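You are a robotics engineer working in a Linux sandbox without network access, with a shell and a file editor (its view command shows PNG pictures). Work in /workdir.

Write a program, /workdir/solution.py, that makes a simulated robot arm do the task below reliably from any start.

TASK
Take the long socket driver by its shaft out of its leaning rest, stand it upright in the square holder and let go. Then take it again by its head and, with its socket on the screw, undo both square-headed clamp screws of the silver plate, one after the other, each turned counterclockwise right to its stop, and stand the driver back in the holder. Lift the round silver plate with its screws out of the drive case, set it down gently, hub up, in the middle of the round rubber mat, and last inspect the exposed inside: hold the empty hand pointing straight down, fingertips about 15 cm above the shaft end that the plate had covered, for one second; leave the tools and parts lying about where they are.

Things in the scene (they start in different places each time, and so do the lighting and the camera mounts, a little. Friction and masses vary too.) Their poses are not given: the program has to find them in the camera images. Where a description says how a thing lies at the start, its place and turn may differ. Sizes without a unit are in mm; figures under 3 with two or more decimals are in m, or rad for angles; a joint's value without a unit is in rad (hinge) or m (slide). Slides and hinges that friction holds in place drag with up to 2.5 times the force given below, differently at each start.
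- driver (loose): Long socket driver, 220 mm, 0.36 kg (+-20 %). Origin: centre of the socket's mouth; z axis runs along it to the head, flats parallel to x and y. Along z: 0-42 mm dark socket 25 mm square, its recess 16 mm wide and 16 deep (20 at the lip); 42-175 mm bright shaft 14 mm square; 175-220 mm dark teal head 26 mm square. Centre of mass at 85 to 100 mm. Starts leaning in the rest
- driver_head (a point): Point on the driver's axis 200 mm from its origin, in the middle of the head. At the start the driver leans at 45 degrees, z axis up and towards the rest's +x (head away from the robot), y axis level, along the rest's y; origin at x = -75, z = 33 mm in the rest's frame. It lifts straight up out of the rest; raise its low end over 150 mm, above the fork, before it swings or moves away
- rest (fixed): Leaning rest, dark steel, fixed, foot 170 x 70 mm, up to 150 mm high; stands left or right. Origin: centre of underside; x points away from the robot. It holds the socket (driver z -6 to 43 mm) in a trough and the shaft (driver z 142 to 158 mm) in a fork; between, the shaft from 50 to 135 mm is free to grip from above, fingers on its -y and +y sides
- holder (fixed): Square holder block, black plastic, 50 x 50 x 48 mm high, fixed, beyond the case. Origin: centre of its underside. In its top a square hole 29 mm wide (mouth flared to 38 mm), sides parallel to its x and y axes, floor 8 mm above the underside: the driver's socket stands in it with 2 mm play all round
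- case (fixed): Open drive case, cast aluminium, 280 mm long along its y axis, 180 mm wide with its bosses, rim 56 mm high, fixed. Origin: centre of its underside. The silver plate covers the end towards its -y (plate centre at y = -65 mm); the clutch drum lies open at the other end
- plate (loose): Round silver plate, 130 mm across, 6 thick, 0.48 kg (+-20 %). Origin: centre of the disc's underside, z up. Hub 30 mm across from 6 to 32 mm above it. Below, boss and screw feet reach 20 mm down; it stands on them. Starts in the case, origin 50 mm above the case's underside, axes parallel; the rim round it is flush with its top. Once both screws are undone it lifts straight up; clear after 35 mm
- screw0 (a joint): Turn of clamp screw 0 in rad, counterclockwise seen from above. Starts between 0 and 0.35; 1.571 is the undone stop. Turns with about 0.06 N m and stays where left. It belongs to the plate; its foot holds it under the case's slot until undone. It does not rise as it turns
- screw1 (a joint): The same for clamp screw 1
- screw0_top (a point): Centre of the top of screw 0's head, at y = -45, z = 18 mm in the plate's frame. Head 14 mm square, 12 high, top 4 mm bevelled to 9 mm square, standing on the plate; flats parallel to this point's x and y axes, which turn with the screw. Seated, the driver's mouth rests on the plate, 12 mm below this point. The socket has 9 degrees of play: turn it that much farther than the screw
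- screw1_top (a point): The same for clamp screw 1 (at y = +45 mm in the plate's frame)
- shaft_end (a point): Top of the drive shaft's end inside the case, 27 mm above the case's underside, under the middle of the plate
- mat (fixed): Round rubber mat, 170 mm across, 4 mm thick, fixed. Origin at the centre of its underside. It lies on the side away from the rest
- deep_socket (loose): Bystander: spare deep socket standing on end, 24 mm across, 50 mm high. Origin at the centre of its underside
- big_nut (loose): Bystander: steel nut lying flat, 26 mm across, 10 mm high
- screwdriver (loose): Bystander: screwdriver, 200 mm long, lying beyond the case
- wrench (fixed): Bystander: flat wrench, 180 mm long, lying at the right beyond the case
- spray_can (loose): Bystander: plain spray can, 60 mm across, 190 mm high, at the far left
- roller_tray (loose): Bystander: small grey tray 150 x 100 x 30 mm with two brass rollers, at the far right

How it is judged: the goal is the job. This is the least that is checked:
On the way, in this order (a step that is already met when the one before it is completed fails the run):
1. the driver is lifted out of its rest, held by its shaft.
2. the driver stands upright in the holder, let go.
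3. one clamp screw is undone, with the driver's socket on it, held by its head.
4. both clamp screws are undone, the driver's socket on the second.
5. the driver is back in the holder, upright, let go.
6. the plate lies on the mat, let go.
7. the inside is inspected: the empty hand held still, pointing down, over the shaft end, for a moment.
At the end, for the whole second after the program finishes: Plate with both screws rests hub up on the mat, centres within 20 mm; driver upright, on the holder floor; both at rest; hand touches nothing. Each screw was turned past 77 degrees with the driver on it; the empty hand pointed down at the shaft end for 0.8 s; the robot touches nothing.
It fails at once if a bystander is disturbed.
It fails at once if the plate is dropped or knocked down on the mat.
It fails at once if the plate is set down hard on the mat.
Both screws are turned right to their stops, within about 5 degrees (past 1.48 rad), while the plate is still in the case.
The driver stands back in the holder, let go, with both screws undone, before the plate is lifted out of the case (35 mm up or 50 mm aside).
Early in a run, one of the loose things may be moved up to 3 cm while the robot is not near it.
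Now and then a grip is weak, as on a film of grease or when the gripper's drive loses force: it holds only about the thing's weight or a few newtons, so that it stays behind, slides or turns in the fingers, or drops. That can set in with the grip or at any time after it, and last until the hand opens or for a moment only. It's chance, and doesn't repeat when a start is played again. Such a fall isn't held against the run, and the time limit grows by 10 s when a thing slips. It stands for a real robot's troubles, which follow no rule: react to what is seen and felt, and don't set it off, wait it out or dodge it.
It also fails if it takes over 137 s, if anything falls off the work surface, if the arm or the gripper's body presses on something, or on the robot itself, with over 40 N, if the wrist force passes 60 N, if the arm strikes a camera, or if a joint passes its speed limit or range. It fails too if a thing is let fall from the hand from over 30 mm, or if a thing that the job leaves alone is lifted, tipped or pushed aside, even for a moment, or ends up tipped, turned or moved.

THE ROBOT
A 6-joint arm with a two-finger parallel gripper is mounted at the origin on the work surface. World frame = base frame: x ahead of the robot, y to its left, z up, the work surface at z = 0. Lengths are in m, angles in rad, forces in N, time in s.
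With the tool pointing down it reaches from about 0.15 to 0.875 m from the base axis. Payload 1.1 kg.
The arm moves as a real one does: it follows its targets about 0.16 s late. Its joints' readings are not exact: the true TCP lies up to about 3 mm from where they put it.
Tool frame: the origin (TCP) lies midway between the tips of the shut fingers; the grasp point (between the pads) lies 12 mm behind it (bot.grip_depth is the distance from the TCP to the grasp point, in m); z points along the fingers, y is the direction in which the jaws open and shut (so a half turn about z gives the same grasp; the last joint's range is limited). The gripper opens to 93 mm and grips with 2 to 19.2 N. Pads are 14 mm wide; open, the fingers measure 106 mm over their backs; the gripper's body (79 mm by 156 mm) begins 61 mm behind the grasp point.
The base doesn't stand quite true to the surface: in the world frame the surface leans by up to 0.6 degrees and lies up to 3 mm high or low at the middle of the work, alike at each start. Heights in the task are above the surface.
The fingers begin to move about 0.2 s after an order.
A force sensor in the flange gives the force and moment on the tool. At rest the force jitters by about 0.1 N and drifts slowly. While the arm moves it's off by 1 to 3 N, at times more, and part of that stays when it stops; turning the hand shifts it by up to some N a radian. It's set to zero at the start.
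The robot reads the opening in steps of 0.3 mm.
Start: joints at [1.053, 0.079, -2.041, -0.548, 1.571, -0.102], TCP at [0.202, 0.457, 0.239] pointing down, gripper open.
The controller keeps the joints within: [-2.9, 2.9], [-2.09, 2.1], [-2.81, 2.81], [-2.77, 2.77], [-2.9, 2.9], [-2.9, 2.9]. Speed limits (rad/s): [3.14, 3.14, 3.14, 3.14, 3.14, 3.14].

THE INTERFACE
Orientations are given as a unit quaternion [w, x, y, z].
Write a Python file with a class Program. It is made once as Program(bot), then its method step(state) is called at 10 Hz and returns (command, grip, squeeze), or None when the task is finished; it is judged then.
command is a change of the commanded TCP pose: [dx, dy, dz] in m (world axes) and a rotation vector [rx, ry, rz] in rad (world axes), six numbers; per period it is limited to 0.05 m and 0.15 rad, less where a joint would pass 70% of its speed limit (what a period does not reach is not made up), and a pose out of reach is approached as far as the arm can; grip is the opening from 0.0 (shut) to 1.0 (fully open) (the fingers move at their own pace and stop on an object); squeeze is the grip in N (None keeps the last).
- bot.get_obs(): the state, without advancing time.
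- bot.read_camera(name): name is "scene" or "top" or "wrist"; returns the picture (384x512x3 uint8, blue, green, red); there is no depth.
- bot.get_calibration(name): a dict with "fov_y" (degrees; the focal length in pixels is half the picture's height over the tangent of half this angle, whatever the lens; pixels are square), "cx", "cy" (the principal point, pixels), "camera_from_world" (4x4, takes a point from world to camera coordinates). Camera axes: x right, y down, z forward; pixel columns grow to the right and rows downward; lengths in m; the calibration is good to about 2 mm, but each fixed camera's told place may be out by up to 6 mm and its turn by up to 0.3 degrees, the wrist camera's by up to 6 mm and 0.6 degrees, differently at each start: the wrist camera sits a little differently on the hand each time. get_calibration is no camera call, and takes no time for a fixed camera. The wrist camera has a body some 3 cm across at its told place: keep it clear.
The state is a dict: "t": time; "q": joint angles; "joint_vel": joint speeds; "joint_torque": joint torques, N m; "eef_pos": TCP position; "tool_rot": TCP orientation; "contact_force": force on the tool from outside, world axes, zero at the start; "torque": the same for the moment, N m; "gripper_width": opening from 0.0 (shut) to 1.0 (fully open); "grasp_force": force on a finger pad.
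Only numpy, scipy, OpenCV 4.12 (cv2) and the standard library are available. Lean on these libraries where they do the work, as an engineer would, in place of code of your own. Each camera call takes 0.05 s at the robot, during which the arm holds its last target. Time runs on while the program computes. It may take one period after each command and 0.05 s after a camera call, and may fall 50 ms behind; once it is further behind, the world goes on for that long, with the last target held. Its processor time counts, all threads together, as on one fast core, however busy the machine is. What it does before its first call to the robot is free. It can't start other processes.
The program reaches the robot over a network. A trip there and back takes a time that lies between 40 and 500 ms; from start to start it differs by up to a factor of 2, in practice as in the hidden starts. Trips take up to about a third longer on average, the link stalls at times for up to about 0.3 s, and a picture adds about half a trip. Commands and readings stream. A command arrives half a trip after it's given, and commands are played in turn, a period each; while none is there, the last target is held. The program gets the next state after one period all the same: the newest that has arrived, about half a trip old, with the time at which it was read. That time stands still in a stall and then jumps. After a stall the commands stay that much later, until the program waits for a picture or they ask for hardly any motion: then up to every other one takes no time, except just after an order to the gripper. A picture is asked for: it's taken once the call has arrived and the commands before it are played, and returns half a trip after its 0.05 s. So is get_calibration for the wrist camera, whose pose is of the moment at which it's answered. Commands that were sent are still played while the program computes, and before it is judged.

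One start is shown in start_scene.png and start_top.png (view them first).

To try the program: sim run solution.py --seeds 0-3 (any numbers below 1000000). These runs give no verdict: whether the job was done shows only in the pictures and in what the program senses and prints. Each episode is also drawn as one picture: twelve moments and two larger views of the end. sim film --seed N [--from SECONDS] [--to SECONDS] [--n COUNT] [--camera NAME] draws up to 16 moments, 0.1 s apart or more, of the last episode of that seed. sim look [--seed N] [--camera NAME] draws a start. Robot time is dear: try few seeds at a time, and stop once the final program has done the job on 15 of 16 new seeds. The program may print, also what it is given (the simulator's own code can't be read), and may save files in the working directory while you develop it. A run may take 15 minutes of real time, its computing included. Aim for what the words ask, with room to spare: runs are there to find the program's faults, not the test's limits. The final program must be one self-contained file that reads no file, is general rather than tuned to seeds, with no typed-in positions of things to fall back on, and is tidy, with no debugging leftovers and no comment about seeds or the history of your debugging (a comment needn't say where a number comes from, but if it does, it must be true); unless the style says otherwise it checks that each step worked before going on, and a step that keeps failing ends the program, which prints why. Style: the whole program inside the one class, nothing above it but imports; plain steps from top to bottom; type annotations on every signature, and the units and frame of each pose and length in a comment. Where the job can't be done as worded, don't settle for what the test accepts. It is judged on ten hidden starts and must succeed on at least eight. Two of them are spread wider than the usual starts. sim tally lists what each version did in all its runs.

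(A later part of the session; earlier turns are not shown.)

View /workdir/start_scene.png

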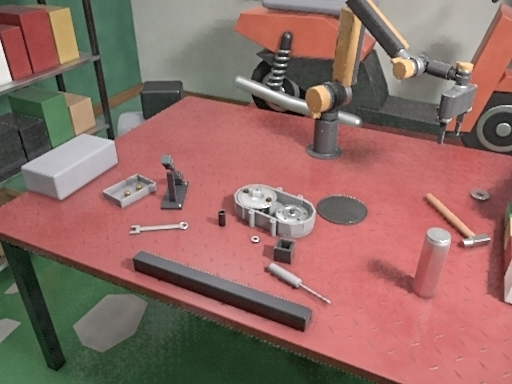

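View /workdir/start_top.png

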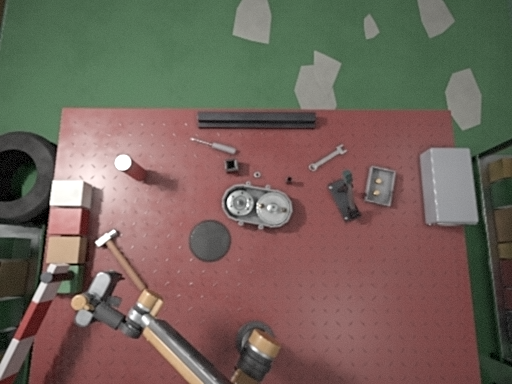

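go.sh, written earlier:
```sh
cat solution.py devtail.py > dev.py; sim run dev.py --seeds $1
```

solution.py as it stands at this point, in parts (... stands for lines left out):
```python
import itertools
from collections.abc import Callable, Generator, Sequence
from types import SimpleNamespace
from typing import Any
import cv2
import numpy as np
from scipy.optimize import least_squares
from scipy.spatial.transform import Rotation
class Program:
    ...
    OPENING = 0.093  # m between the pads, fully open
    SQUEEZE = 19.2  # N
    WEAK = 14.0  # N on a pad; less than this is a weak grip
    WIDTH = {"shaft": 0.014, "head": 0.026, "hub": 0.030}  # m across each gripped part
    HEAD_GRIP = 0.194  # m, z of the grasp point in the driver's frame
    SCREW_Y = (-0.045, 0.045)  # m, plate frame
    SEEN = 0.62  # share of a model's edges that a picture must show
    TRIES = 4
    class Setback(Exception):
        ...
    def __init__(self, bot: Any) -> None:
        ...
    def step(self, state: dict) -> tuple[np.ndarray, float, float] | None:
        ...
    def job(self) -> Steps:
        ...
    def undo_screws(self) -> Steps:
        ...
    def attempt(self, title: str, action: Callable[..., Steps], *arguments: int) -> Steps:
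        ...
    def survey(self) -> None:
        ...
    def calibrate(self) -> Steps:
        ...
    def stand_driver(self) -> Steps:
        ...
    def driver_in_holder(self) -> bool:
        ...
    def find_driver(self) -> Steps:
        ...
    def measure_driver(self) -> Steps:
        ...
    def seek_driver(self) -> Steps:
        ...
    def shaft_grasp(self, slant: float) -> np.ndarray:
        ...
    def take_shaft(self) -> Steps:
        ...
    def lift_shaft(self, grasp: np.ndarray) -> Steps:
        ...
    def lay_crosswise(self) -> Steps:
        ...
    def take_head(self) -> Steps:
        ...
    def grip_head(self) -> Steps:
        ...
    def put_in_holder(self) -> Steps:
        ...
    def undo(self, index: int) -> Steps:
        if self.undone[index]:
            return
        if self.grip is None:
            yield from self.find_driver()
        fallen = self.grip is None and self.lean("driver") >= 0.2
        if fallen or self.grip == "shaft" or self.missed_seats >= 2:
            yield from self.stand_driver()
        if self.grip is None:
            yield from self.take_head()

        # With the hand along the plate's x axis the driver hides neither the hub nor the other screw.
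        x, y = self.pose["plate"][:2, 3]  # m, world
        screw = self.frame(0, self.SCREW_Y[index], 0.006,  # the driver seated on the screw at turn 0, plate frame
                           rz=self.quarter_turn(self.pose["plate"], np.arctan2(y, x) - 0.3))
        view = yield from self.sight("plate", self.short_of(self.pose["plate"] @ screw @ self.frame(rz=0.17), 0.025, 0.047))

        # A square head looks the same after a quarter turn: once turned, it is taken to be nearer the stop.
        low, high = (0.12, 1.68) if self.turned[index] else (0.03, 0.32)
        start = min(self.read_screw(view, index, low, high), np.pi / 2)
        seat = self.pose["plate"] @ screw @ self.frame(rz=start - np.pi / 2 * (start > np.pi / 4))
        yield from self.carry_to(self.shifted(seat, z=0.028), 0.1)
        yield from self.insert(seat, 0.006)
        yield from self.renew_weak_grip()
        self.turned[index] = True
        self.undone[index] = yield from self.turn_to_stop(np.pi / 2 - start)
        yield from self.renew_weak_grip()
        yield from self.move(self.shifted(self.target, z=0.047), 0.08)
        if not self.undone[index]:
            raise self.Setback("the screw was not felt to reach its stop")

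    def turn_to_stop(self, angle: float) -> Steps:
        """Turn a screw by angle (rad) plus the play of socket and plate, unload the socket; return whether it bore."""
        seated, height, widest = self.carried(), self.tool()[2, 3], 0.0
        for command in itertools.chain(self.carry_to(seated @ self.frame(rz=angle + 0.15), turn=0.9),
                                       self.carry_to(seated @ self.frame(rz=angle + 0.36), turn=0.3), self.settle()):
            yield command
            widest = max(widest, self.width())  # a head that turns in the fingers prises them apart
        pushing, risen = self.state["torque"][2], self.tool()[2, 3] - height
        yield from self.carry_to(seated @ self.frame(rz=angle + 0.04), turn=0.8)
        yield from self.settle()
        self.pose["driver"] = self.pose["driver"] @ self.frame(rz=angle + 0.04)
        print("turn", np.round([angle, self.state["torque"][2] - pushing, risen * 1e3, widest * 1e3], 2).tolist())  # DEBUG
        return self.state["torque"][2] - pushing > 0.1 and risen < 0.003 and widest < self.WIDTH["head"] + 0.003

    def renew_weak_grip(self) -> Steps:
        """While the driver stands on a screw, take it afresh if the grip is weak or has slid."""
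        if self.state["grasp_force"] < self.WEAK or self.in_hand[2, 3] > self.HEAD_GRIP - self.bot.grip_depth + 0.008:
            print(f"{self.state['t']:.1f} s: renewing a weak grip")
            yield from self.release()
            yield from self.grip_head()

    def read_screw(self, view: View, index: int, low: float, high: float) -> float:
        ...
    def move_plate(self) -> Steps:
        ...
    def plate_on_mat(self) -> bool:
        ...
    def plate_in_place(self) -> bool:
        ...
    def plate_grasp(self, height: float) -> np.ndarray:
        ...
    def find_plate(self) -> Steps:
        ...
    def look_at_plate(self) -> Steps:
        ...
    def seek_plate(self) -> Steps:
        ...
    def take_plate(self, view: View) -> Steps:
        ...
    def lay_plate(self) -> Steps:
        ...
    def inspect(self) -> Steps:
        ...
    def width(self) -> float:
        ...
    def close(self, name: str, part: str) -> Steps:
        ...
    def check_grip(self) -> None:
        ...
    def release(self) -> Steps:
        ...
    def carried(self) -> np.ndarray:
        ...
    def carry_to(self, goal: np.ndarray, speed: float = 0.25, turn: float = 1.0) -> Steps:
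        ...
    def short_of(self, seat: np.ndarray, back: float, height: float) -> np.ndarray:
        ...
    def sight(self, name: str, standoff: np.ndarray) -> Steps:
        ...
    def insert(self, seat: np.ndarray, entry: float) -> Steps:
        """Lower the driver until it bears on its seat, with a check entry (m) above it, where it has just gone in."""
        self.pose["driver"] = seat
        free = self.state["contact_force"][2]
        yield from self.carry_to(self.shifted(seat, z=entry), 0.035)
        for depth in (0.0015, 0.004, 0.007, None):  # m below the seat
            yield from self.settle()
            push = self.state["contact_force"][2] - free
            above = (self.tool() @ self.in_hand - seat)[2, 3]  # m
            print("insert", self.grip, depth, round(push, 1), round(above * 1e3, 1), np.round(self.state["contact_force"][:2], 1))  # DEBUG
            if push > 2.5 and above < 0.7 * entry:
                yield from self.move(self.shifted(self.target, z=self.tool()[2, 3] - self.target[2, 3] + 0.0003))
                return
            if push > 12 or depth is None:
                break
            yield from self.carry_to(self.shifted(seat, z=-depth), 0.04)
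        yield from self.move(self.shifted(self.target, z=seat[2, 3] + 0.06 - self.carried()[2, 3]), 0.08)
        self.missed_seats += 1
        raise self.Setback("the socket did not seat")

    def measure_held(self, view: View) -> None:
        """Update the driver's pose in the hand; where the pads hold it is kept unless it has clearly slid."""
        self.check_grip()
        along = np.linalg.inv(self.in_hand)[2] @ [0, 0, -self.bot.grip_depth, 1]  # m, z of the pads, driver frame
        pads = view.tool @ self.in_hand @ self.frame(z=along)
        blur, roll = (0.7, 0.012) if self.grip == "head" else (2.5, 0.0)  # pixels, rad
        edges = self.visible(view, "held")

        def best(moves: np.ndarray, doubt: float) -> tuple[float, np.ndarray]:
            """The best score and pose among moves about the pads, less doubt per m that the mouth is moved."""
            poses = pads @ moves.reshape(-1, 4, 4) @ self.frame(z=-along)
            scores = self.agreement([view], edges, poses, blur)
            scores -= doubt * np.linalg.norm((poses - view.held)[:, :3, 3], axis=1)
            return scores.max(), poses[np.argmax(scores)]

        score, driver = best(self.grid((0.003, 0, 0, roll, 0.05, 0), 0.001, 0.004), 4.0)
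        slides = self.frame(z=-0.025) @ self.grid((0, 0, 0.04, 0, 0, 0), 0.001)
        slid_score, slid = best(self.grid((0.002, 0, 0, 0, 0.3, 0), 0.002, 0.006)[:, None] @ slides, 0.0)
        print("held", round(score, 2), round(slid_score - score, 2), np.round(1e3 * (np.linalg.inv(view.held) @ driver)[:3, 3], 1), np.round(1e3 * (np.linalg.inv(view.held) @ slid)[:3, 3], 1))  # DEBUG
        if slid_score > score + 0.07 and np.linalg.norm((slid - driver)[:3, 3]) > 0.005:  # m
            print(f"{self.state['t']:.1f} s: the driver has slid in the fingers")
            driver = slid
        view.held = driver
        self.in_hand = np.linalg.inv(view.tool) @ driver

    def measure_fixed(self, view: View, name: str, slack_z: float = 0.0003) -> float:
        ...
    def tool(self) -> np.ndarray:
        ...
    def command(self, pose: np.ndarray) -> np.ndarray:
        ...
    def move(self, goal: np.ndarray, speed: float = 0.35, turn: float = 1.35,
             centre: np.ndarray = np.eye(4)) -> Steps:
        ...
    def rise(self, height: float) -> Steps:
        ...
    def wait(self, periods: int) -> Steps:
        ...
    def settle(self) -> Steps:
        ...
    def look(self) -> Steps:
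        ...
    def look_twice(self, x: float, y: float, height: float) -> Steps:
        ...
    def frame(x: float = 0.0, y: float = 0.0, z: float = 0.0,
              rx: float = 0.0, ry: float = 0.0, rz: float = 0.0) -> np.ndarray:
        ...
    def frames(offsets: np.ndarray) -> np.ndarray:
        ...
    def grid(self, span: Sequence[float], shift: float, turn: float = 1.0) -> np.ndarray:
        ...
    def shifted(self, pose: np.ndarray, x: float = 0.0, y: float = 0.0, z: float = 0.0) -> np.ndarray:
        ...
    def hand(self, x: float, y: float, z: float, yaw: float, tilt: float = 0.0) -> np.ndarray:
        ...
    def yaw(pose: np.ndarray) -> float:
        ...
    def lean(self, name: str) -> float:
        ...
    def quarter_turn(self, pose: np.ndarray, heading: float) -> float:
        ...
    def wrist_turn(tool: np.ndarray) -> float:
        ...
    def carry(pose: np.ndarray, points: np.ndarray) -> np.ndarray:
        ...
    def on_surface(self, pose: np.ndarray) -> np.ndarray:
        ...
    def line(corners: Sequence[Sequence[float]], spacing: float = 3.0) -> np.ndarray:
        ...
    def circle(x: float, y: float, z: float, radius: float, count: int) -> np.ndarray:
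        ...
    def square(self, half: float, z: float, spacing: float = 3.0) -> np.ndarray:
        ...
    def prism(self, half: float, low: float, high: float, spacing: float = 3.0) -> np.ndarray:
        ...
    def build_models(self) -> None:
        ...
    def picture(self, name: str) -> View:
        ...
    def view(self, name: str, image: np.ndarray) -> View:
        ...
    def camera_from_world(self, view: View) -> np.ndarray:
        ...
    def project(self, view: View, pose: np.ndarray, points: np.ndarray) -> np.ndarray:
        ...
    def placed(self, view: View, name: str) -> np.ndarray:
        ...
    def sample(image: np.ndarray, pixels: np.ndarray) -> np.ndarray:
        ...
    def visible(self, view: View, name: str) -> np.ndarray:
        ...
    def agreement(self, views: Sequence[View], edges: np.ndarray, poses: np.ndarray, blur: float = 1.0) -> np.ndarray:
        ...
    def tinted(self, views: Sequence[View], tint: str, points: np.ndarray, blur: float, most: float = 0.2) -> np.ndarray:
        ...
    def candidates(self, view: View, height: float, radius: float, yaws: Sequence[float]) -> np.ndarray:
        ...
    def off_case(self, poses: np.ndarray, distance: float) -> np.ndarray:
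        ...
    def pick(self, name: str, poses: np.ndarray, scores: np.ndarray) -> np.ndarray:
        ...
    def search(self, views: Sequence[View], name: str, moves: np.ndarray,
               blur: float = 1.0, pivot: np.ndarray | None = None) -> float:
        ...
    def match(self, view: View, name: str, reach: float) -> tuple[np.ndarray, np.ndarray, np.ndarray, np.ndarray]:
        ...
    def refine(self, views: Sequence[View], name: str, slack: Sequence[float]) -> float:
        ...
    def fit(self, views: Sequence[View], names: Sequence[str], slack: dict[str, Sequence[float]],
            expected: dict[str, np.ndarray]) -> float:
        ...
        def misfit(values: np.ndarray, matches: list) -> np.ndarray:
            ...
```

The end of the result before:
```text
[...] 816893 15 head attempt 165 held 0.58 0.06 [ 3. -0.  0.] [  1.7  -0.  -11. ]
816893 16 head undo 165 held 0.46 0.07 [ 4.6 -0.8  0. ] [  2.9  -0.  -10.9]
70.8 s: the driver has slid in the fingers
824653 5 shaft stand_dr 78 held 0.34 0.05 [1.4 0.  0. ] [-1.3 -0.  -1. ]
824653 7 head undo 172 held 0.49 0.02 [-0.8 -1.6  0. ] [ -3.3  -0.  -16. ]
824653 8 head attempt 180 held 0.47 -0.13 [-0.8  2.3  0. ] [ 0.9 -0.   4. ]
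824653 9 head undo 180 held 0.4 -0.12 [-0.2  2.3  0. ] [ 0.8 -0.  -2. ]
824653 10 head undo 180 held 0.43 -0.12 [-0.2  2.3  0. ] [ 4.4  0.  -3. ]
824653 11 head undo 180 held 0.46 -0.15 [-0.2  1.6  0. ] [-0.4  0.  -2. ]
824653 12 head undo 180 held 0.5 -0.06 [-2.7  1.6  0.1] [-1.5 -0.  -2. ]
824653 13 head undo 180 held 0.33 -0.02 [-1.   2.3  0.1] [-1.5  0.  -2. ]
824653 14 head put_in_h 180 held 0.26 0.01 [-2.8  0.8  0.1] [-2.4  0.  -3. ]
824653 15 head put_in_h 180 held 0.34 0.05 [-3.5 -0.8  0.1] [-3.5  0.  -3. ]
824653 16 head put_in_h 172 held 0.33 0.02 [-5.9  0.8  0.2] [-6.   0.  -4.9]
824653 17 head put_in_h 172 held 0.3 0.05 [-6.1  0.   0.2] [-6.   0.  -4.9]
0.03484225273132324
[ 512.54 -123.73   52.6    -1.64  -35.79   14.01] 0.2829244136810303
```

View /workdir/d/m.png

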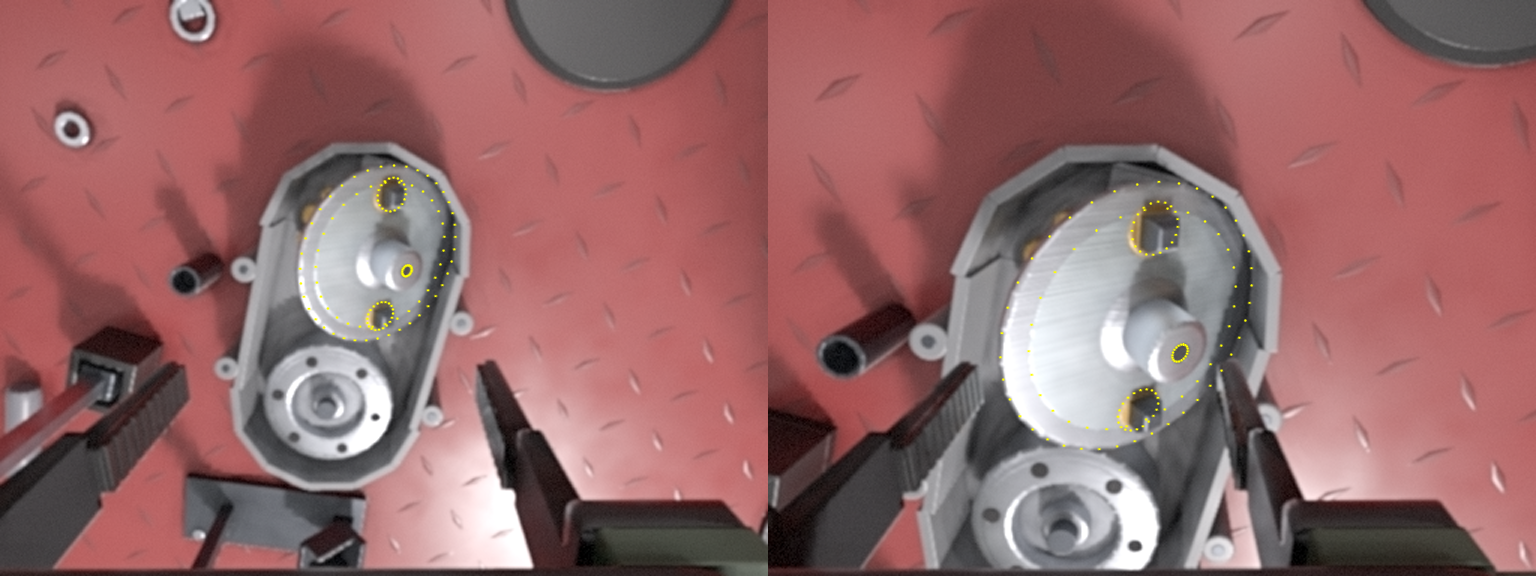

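```bash
cd /workdir && cat > ed.py <<'E'
s=open('solution.py').read()
def rep(a,b,n=1):
    global s
    assert s.count(a)==n,(a,s.count(a)); s=s.replace(a,b)
rep('''        blur, roll = (0.7, 0.012) if self.grip == "head" else (2.5, 0.0)  # pixels, rad
''','''        # Held by the shaft, the head is close to the lens, and its edges need more blur (pixels).
        blur, span = (0.7, (0.003, 0, 0, 0.016, 0.05, 0)) if self.grip == "head" else (2.5, (0.003, 0, 0.005, 0, 0.05, 0))
''')
rep('best(self.grid((0.003, 0, 0, roll, 0.05, 0), 0.001, 0.004), 4.0)','best(self.grid(span, 0.001, 0.004), 4.0)')
rep('slid_score > score + 0.07','slid_score > score + 0.1')
rep('''        if fallen or self.grip == "shaft" or self.missed_seats >= 2:
''','''        if fallen or self.grip == "shaft" or (self.grip == "head" and not self.head_held_well()):
''')
rep('''0.025, 0.047))
''','''0.025, 0.047))
        if not self.head_held_well():
            raise self.Setback("the head has to be gripped afresh")
''')
rep('''    def turn_to_stop(''','''    def head_held_well(self) -> bool:
        slide = self.in_hand[2, 3] - (self.HEAD_GRIP - self.bot.grip_depth)  # m, tool frame
        return abs(slide) < 0.006 and self.missed_seats < 2

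    def turn_to_stop(''')
rep('''take it afresh if the grip is weak or has slid."""
        if self.state["grasp_force"] < self.WEAK or self.in_hand[2, 3] > self.HEAD_GRIP - self.bot.grip_depth + 0.008:''','''take it afresh if the grip is weak."""
        if self.state["grasp_force"] < self.WEAK:''')
rep('(0.0015, 0.004, 0.007, None)','(0.0015, 0.004, 0.007, 0.011, 0.015, None)')
open('solution.py','w').write(s)
E
python3 ed.py; ls inj; sh go.sh 22-25
```

```text
seed 22: ran (86.97 s, 0.87 s of it while the program computed)
  peaks (forces smoothed over 0.04 s; joint_speed as a share of its limit): {'wrist_N': 12.46, 'joint_speed': 0.68}
  printed:
    d/r_1799216298674082.pkl
    held 0.39 0.0 [ 0.1  0.  -2. ] [ 2.  0. -2.]
    insert shaft 0.0015 -0.2 29.4 [1.7 2.8]
    insert shaft 0.004 6.1 -0.0 [0.1 2.2]
    held 0.5 0.02 [-1.4 -0.   0. ] [-2.  0. -4.]
    insert head 0.0015 -0.3 6.2 [-0.4  1.9]
    insert head 0.004 9.4 1.3 [-1.6  3.1]
    turn [1.32, 0.18, 0.12, 25.71]
    held 0.62 0.02 [-1. -0. -0.] [-0.8 -0.  -3. ]
    insert head 0.0015 0.0 6.1 [-0.8  1.6]
    insert head 0.004 10.8 1.9 [-2.7  4. ]
    turn [1.28, 0.2, 0.13, 25.98]
    held 0.62 -0.01 [-1.4  0.8  0. ] [-1.2  0.  -2. ]
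    insert head 0.0015 -0.1 30.0 [-0.4  3.1]
    insert head 0.004 4.2 0.1 [-1.   2.9]
    screws [0.8 0.8]
    lift -0.08 5.1
    mat 2.5
    Done.
seed 23: ran (92.75 s, 0.83 s of it while the program computed)
  peaks (forces smoothed over 0.04 s; joint_speed as a share of its limit): {'wrist_N': 30.0, 'joint_speed': 0.66}
  printed:
    d/r_1799216298667478.pkl
    held 0.42 -0.0 [ 1.  0. -3.] [-1.3  0.  -3. ]
    insert shaft 0.0015 -0.4 29.7 [-2.8 -7.4]
    insert shaft 0.004 -0.2 -1.8 [-2.9 -7.7]
    insert shaft 0.007 4.2 -2.7 [-3.8 -8.2]
    held 0.57 0.0 [ 0.2 -0.8  0. ] [-0.8  0.  -5. ]
    insert head 0.0015 0.9 6.3 [-2.7 -8.3]
    insert head 0.004 8.9 1.1 [-3.8 -8.5]
    turn [1.34, 0.36, 0.12, 25.98]
    held 0.53 0.0 [ 0. -0.  0.] [ 0.3  0.  -1. ]
    insert head 0.0015 -0.5 6.1 [-2.  -8.4]
    insert head 0.004 10.3 2.0 [-3.6 -8.2]
    turn [1.34, 0.3, 0.15, 25.98]
    held 0.64 0.0 [-0.4  0.8  0. ] [ 0.3 -0.   2. ]
    insert head 0.0015 -1.0 30.2 [-1.8 -7.9]
    insert head 0.004 2.7 0.1 [-2.8 -8.2]
    screws [-0.3 -0.3]
    lift -0.1 5.2
    mat -0.2
    Done.
seed 24: ran (93.01 s, 0.88 s of it while the program computed)
  peaks (forces smoothed over 0.04 s; joint_speed as a share of its limit): {'wrist_N': 17.88, 'joint_speed': 0.67}
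  printed:
    d/r_1799216298758726.pkl
    held 0.4 0.0 [ 3.  0. -4.] [ 0.  0. -5.]
    insert shaft 0.0015 0.4 29.6 [0.1 2.7]
    insert shaft 0.004 0.5 -1.8 [-1.1  1.4]
    insert shaft 0.007 9.0 -1.8 [-3.4  1.9]
    held 0.48 -0.01 [-0.8  0.8  0. ] [-1.2  0.  -1. ]
    insert head 0.0015 0.3 6.3 [1.7 2.4]
    insert head 0.004 8.1 0.9 [1.3 3.5]
    turn [1.36, 0.31, -0.06, 26.25]
    held 0.58 -0.01 [0.2 0.8 0. ] [0.8 0.  2. ]
    insert head 0.0015 0.5 6.0 [1.9 2. ]
    insert head 0.004 10.9 1.4 [0.3 4.7]
    turn [1.38, 0.28, 0.11, 25.98]
    held 0.52 0.03 [-1.6 -0.8  0. ] [-2.  0. -4.]
    insert head 0.0015 -0.0 30.0 [1.9 3.4]
    insert head 0.004 4.7 0.1 [1.2 3.1]
    screws [-1.5  0.8]
    lift -0.09 4.4
    mat -1.3
    Done.
seed 25: ran (95.02 s, 0.83 s of it while the program computed)
  peaks (forces smoothed over 0.04 s; joint_speed as a share of its limit): {'wrist_N': 27.12, 'joint_speed': 0.68}
  printed:
    d/r_1799216298799158.pkl
    held 0.11 0.07 [-1. -0. -2.] [20.7  0.   1.5]
    insert shaft 0.0015 15.1 37.2 [-4.1  1.1]
    23.1 s, standing the driver in the holder: the socket did not seat
    held 0.1 0.27 [-0.3 -0.   1. ] [24.7  0.   3.5]
    25.3 s: the driver has slid in the fingers
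    insert shaft 0.0015 -0.4 30.3 [0.2 1.1]
    insert shaft 0.004 1.0 -0.5 [0.1 0.7]
    insert shaft 0.007 10.0 -0.6 [-3.1  1.2]
    held 0.53 0.02 [-1.6 -0.8  0. ] [-3.6 -0.  -8. ]
    insert head 0.0015 0.1 6.3 [-0.4  1.2]
    insert head 0.004 9.9 1.3 [-2.   2.2]
    turn [1.46, 0.2, 0.16, 25.98]
    held 0.53 -0.0 [-1.  0. -0.] [-0.8  0.  -1. ]
    insert head 0.0015 0.3 6.3 [0.  1.2]
    insert head 0.004 10.8 1.9 [-1.4  2.9]
    turn [1.48, 0.27, 0.07, 25.98]
    held 0.66 -0.02 [-0.8  0.8  0. ] [-0. -0.  1.]
    insert head 0.0015 -0.7 30.0 [-0.2  0.9]
    insert head 0.004 3.5 0.0 [-0.6  1.3]
    screws [ 0.8 -0.3]
    lift -0.04 5.9
    mat -0.3
    Done.
seed 22 drawn, picture: /workdir/pics/film_36_22.png
seed 23 drawn, picture: /workdir/pics/film_36_23.png
seed 24 drawn, picture: /workdir/pics/film_36_24.png
seed 25 drawn, picture: /workdir/pics/film_36_25.png
4 run
```

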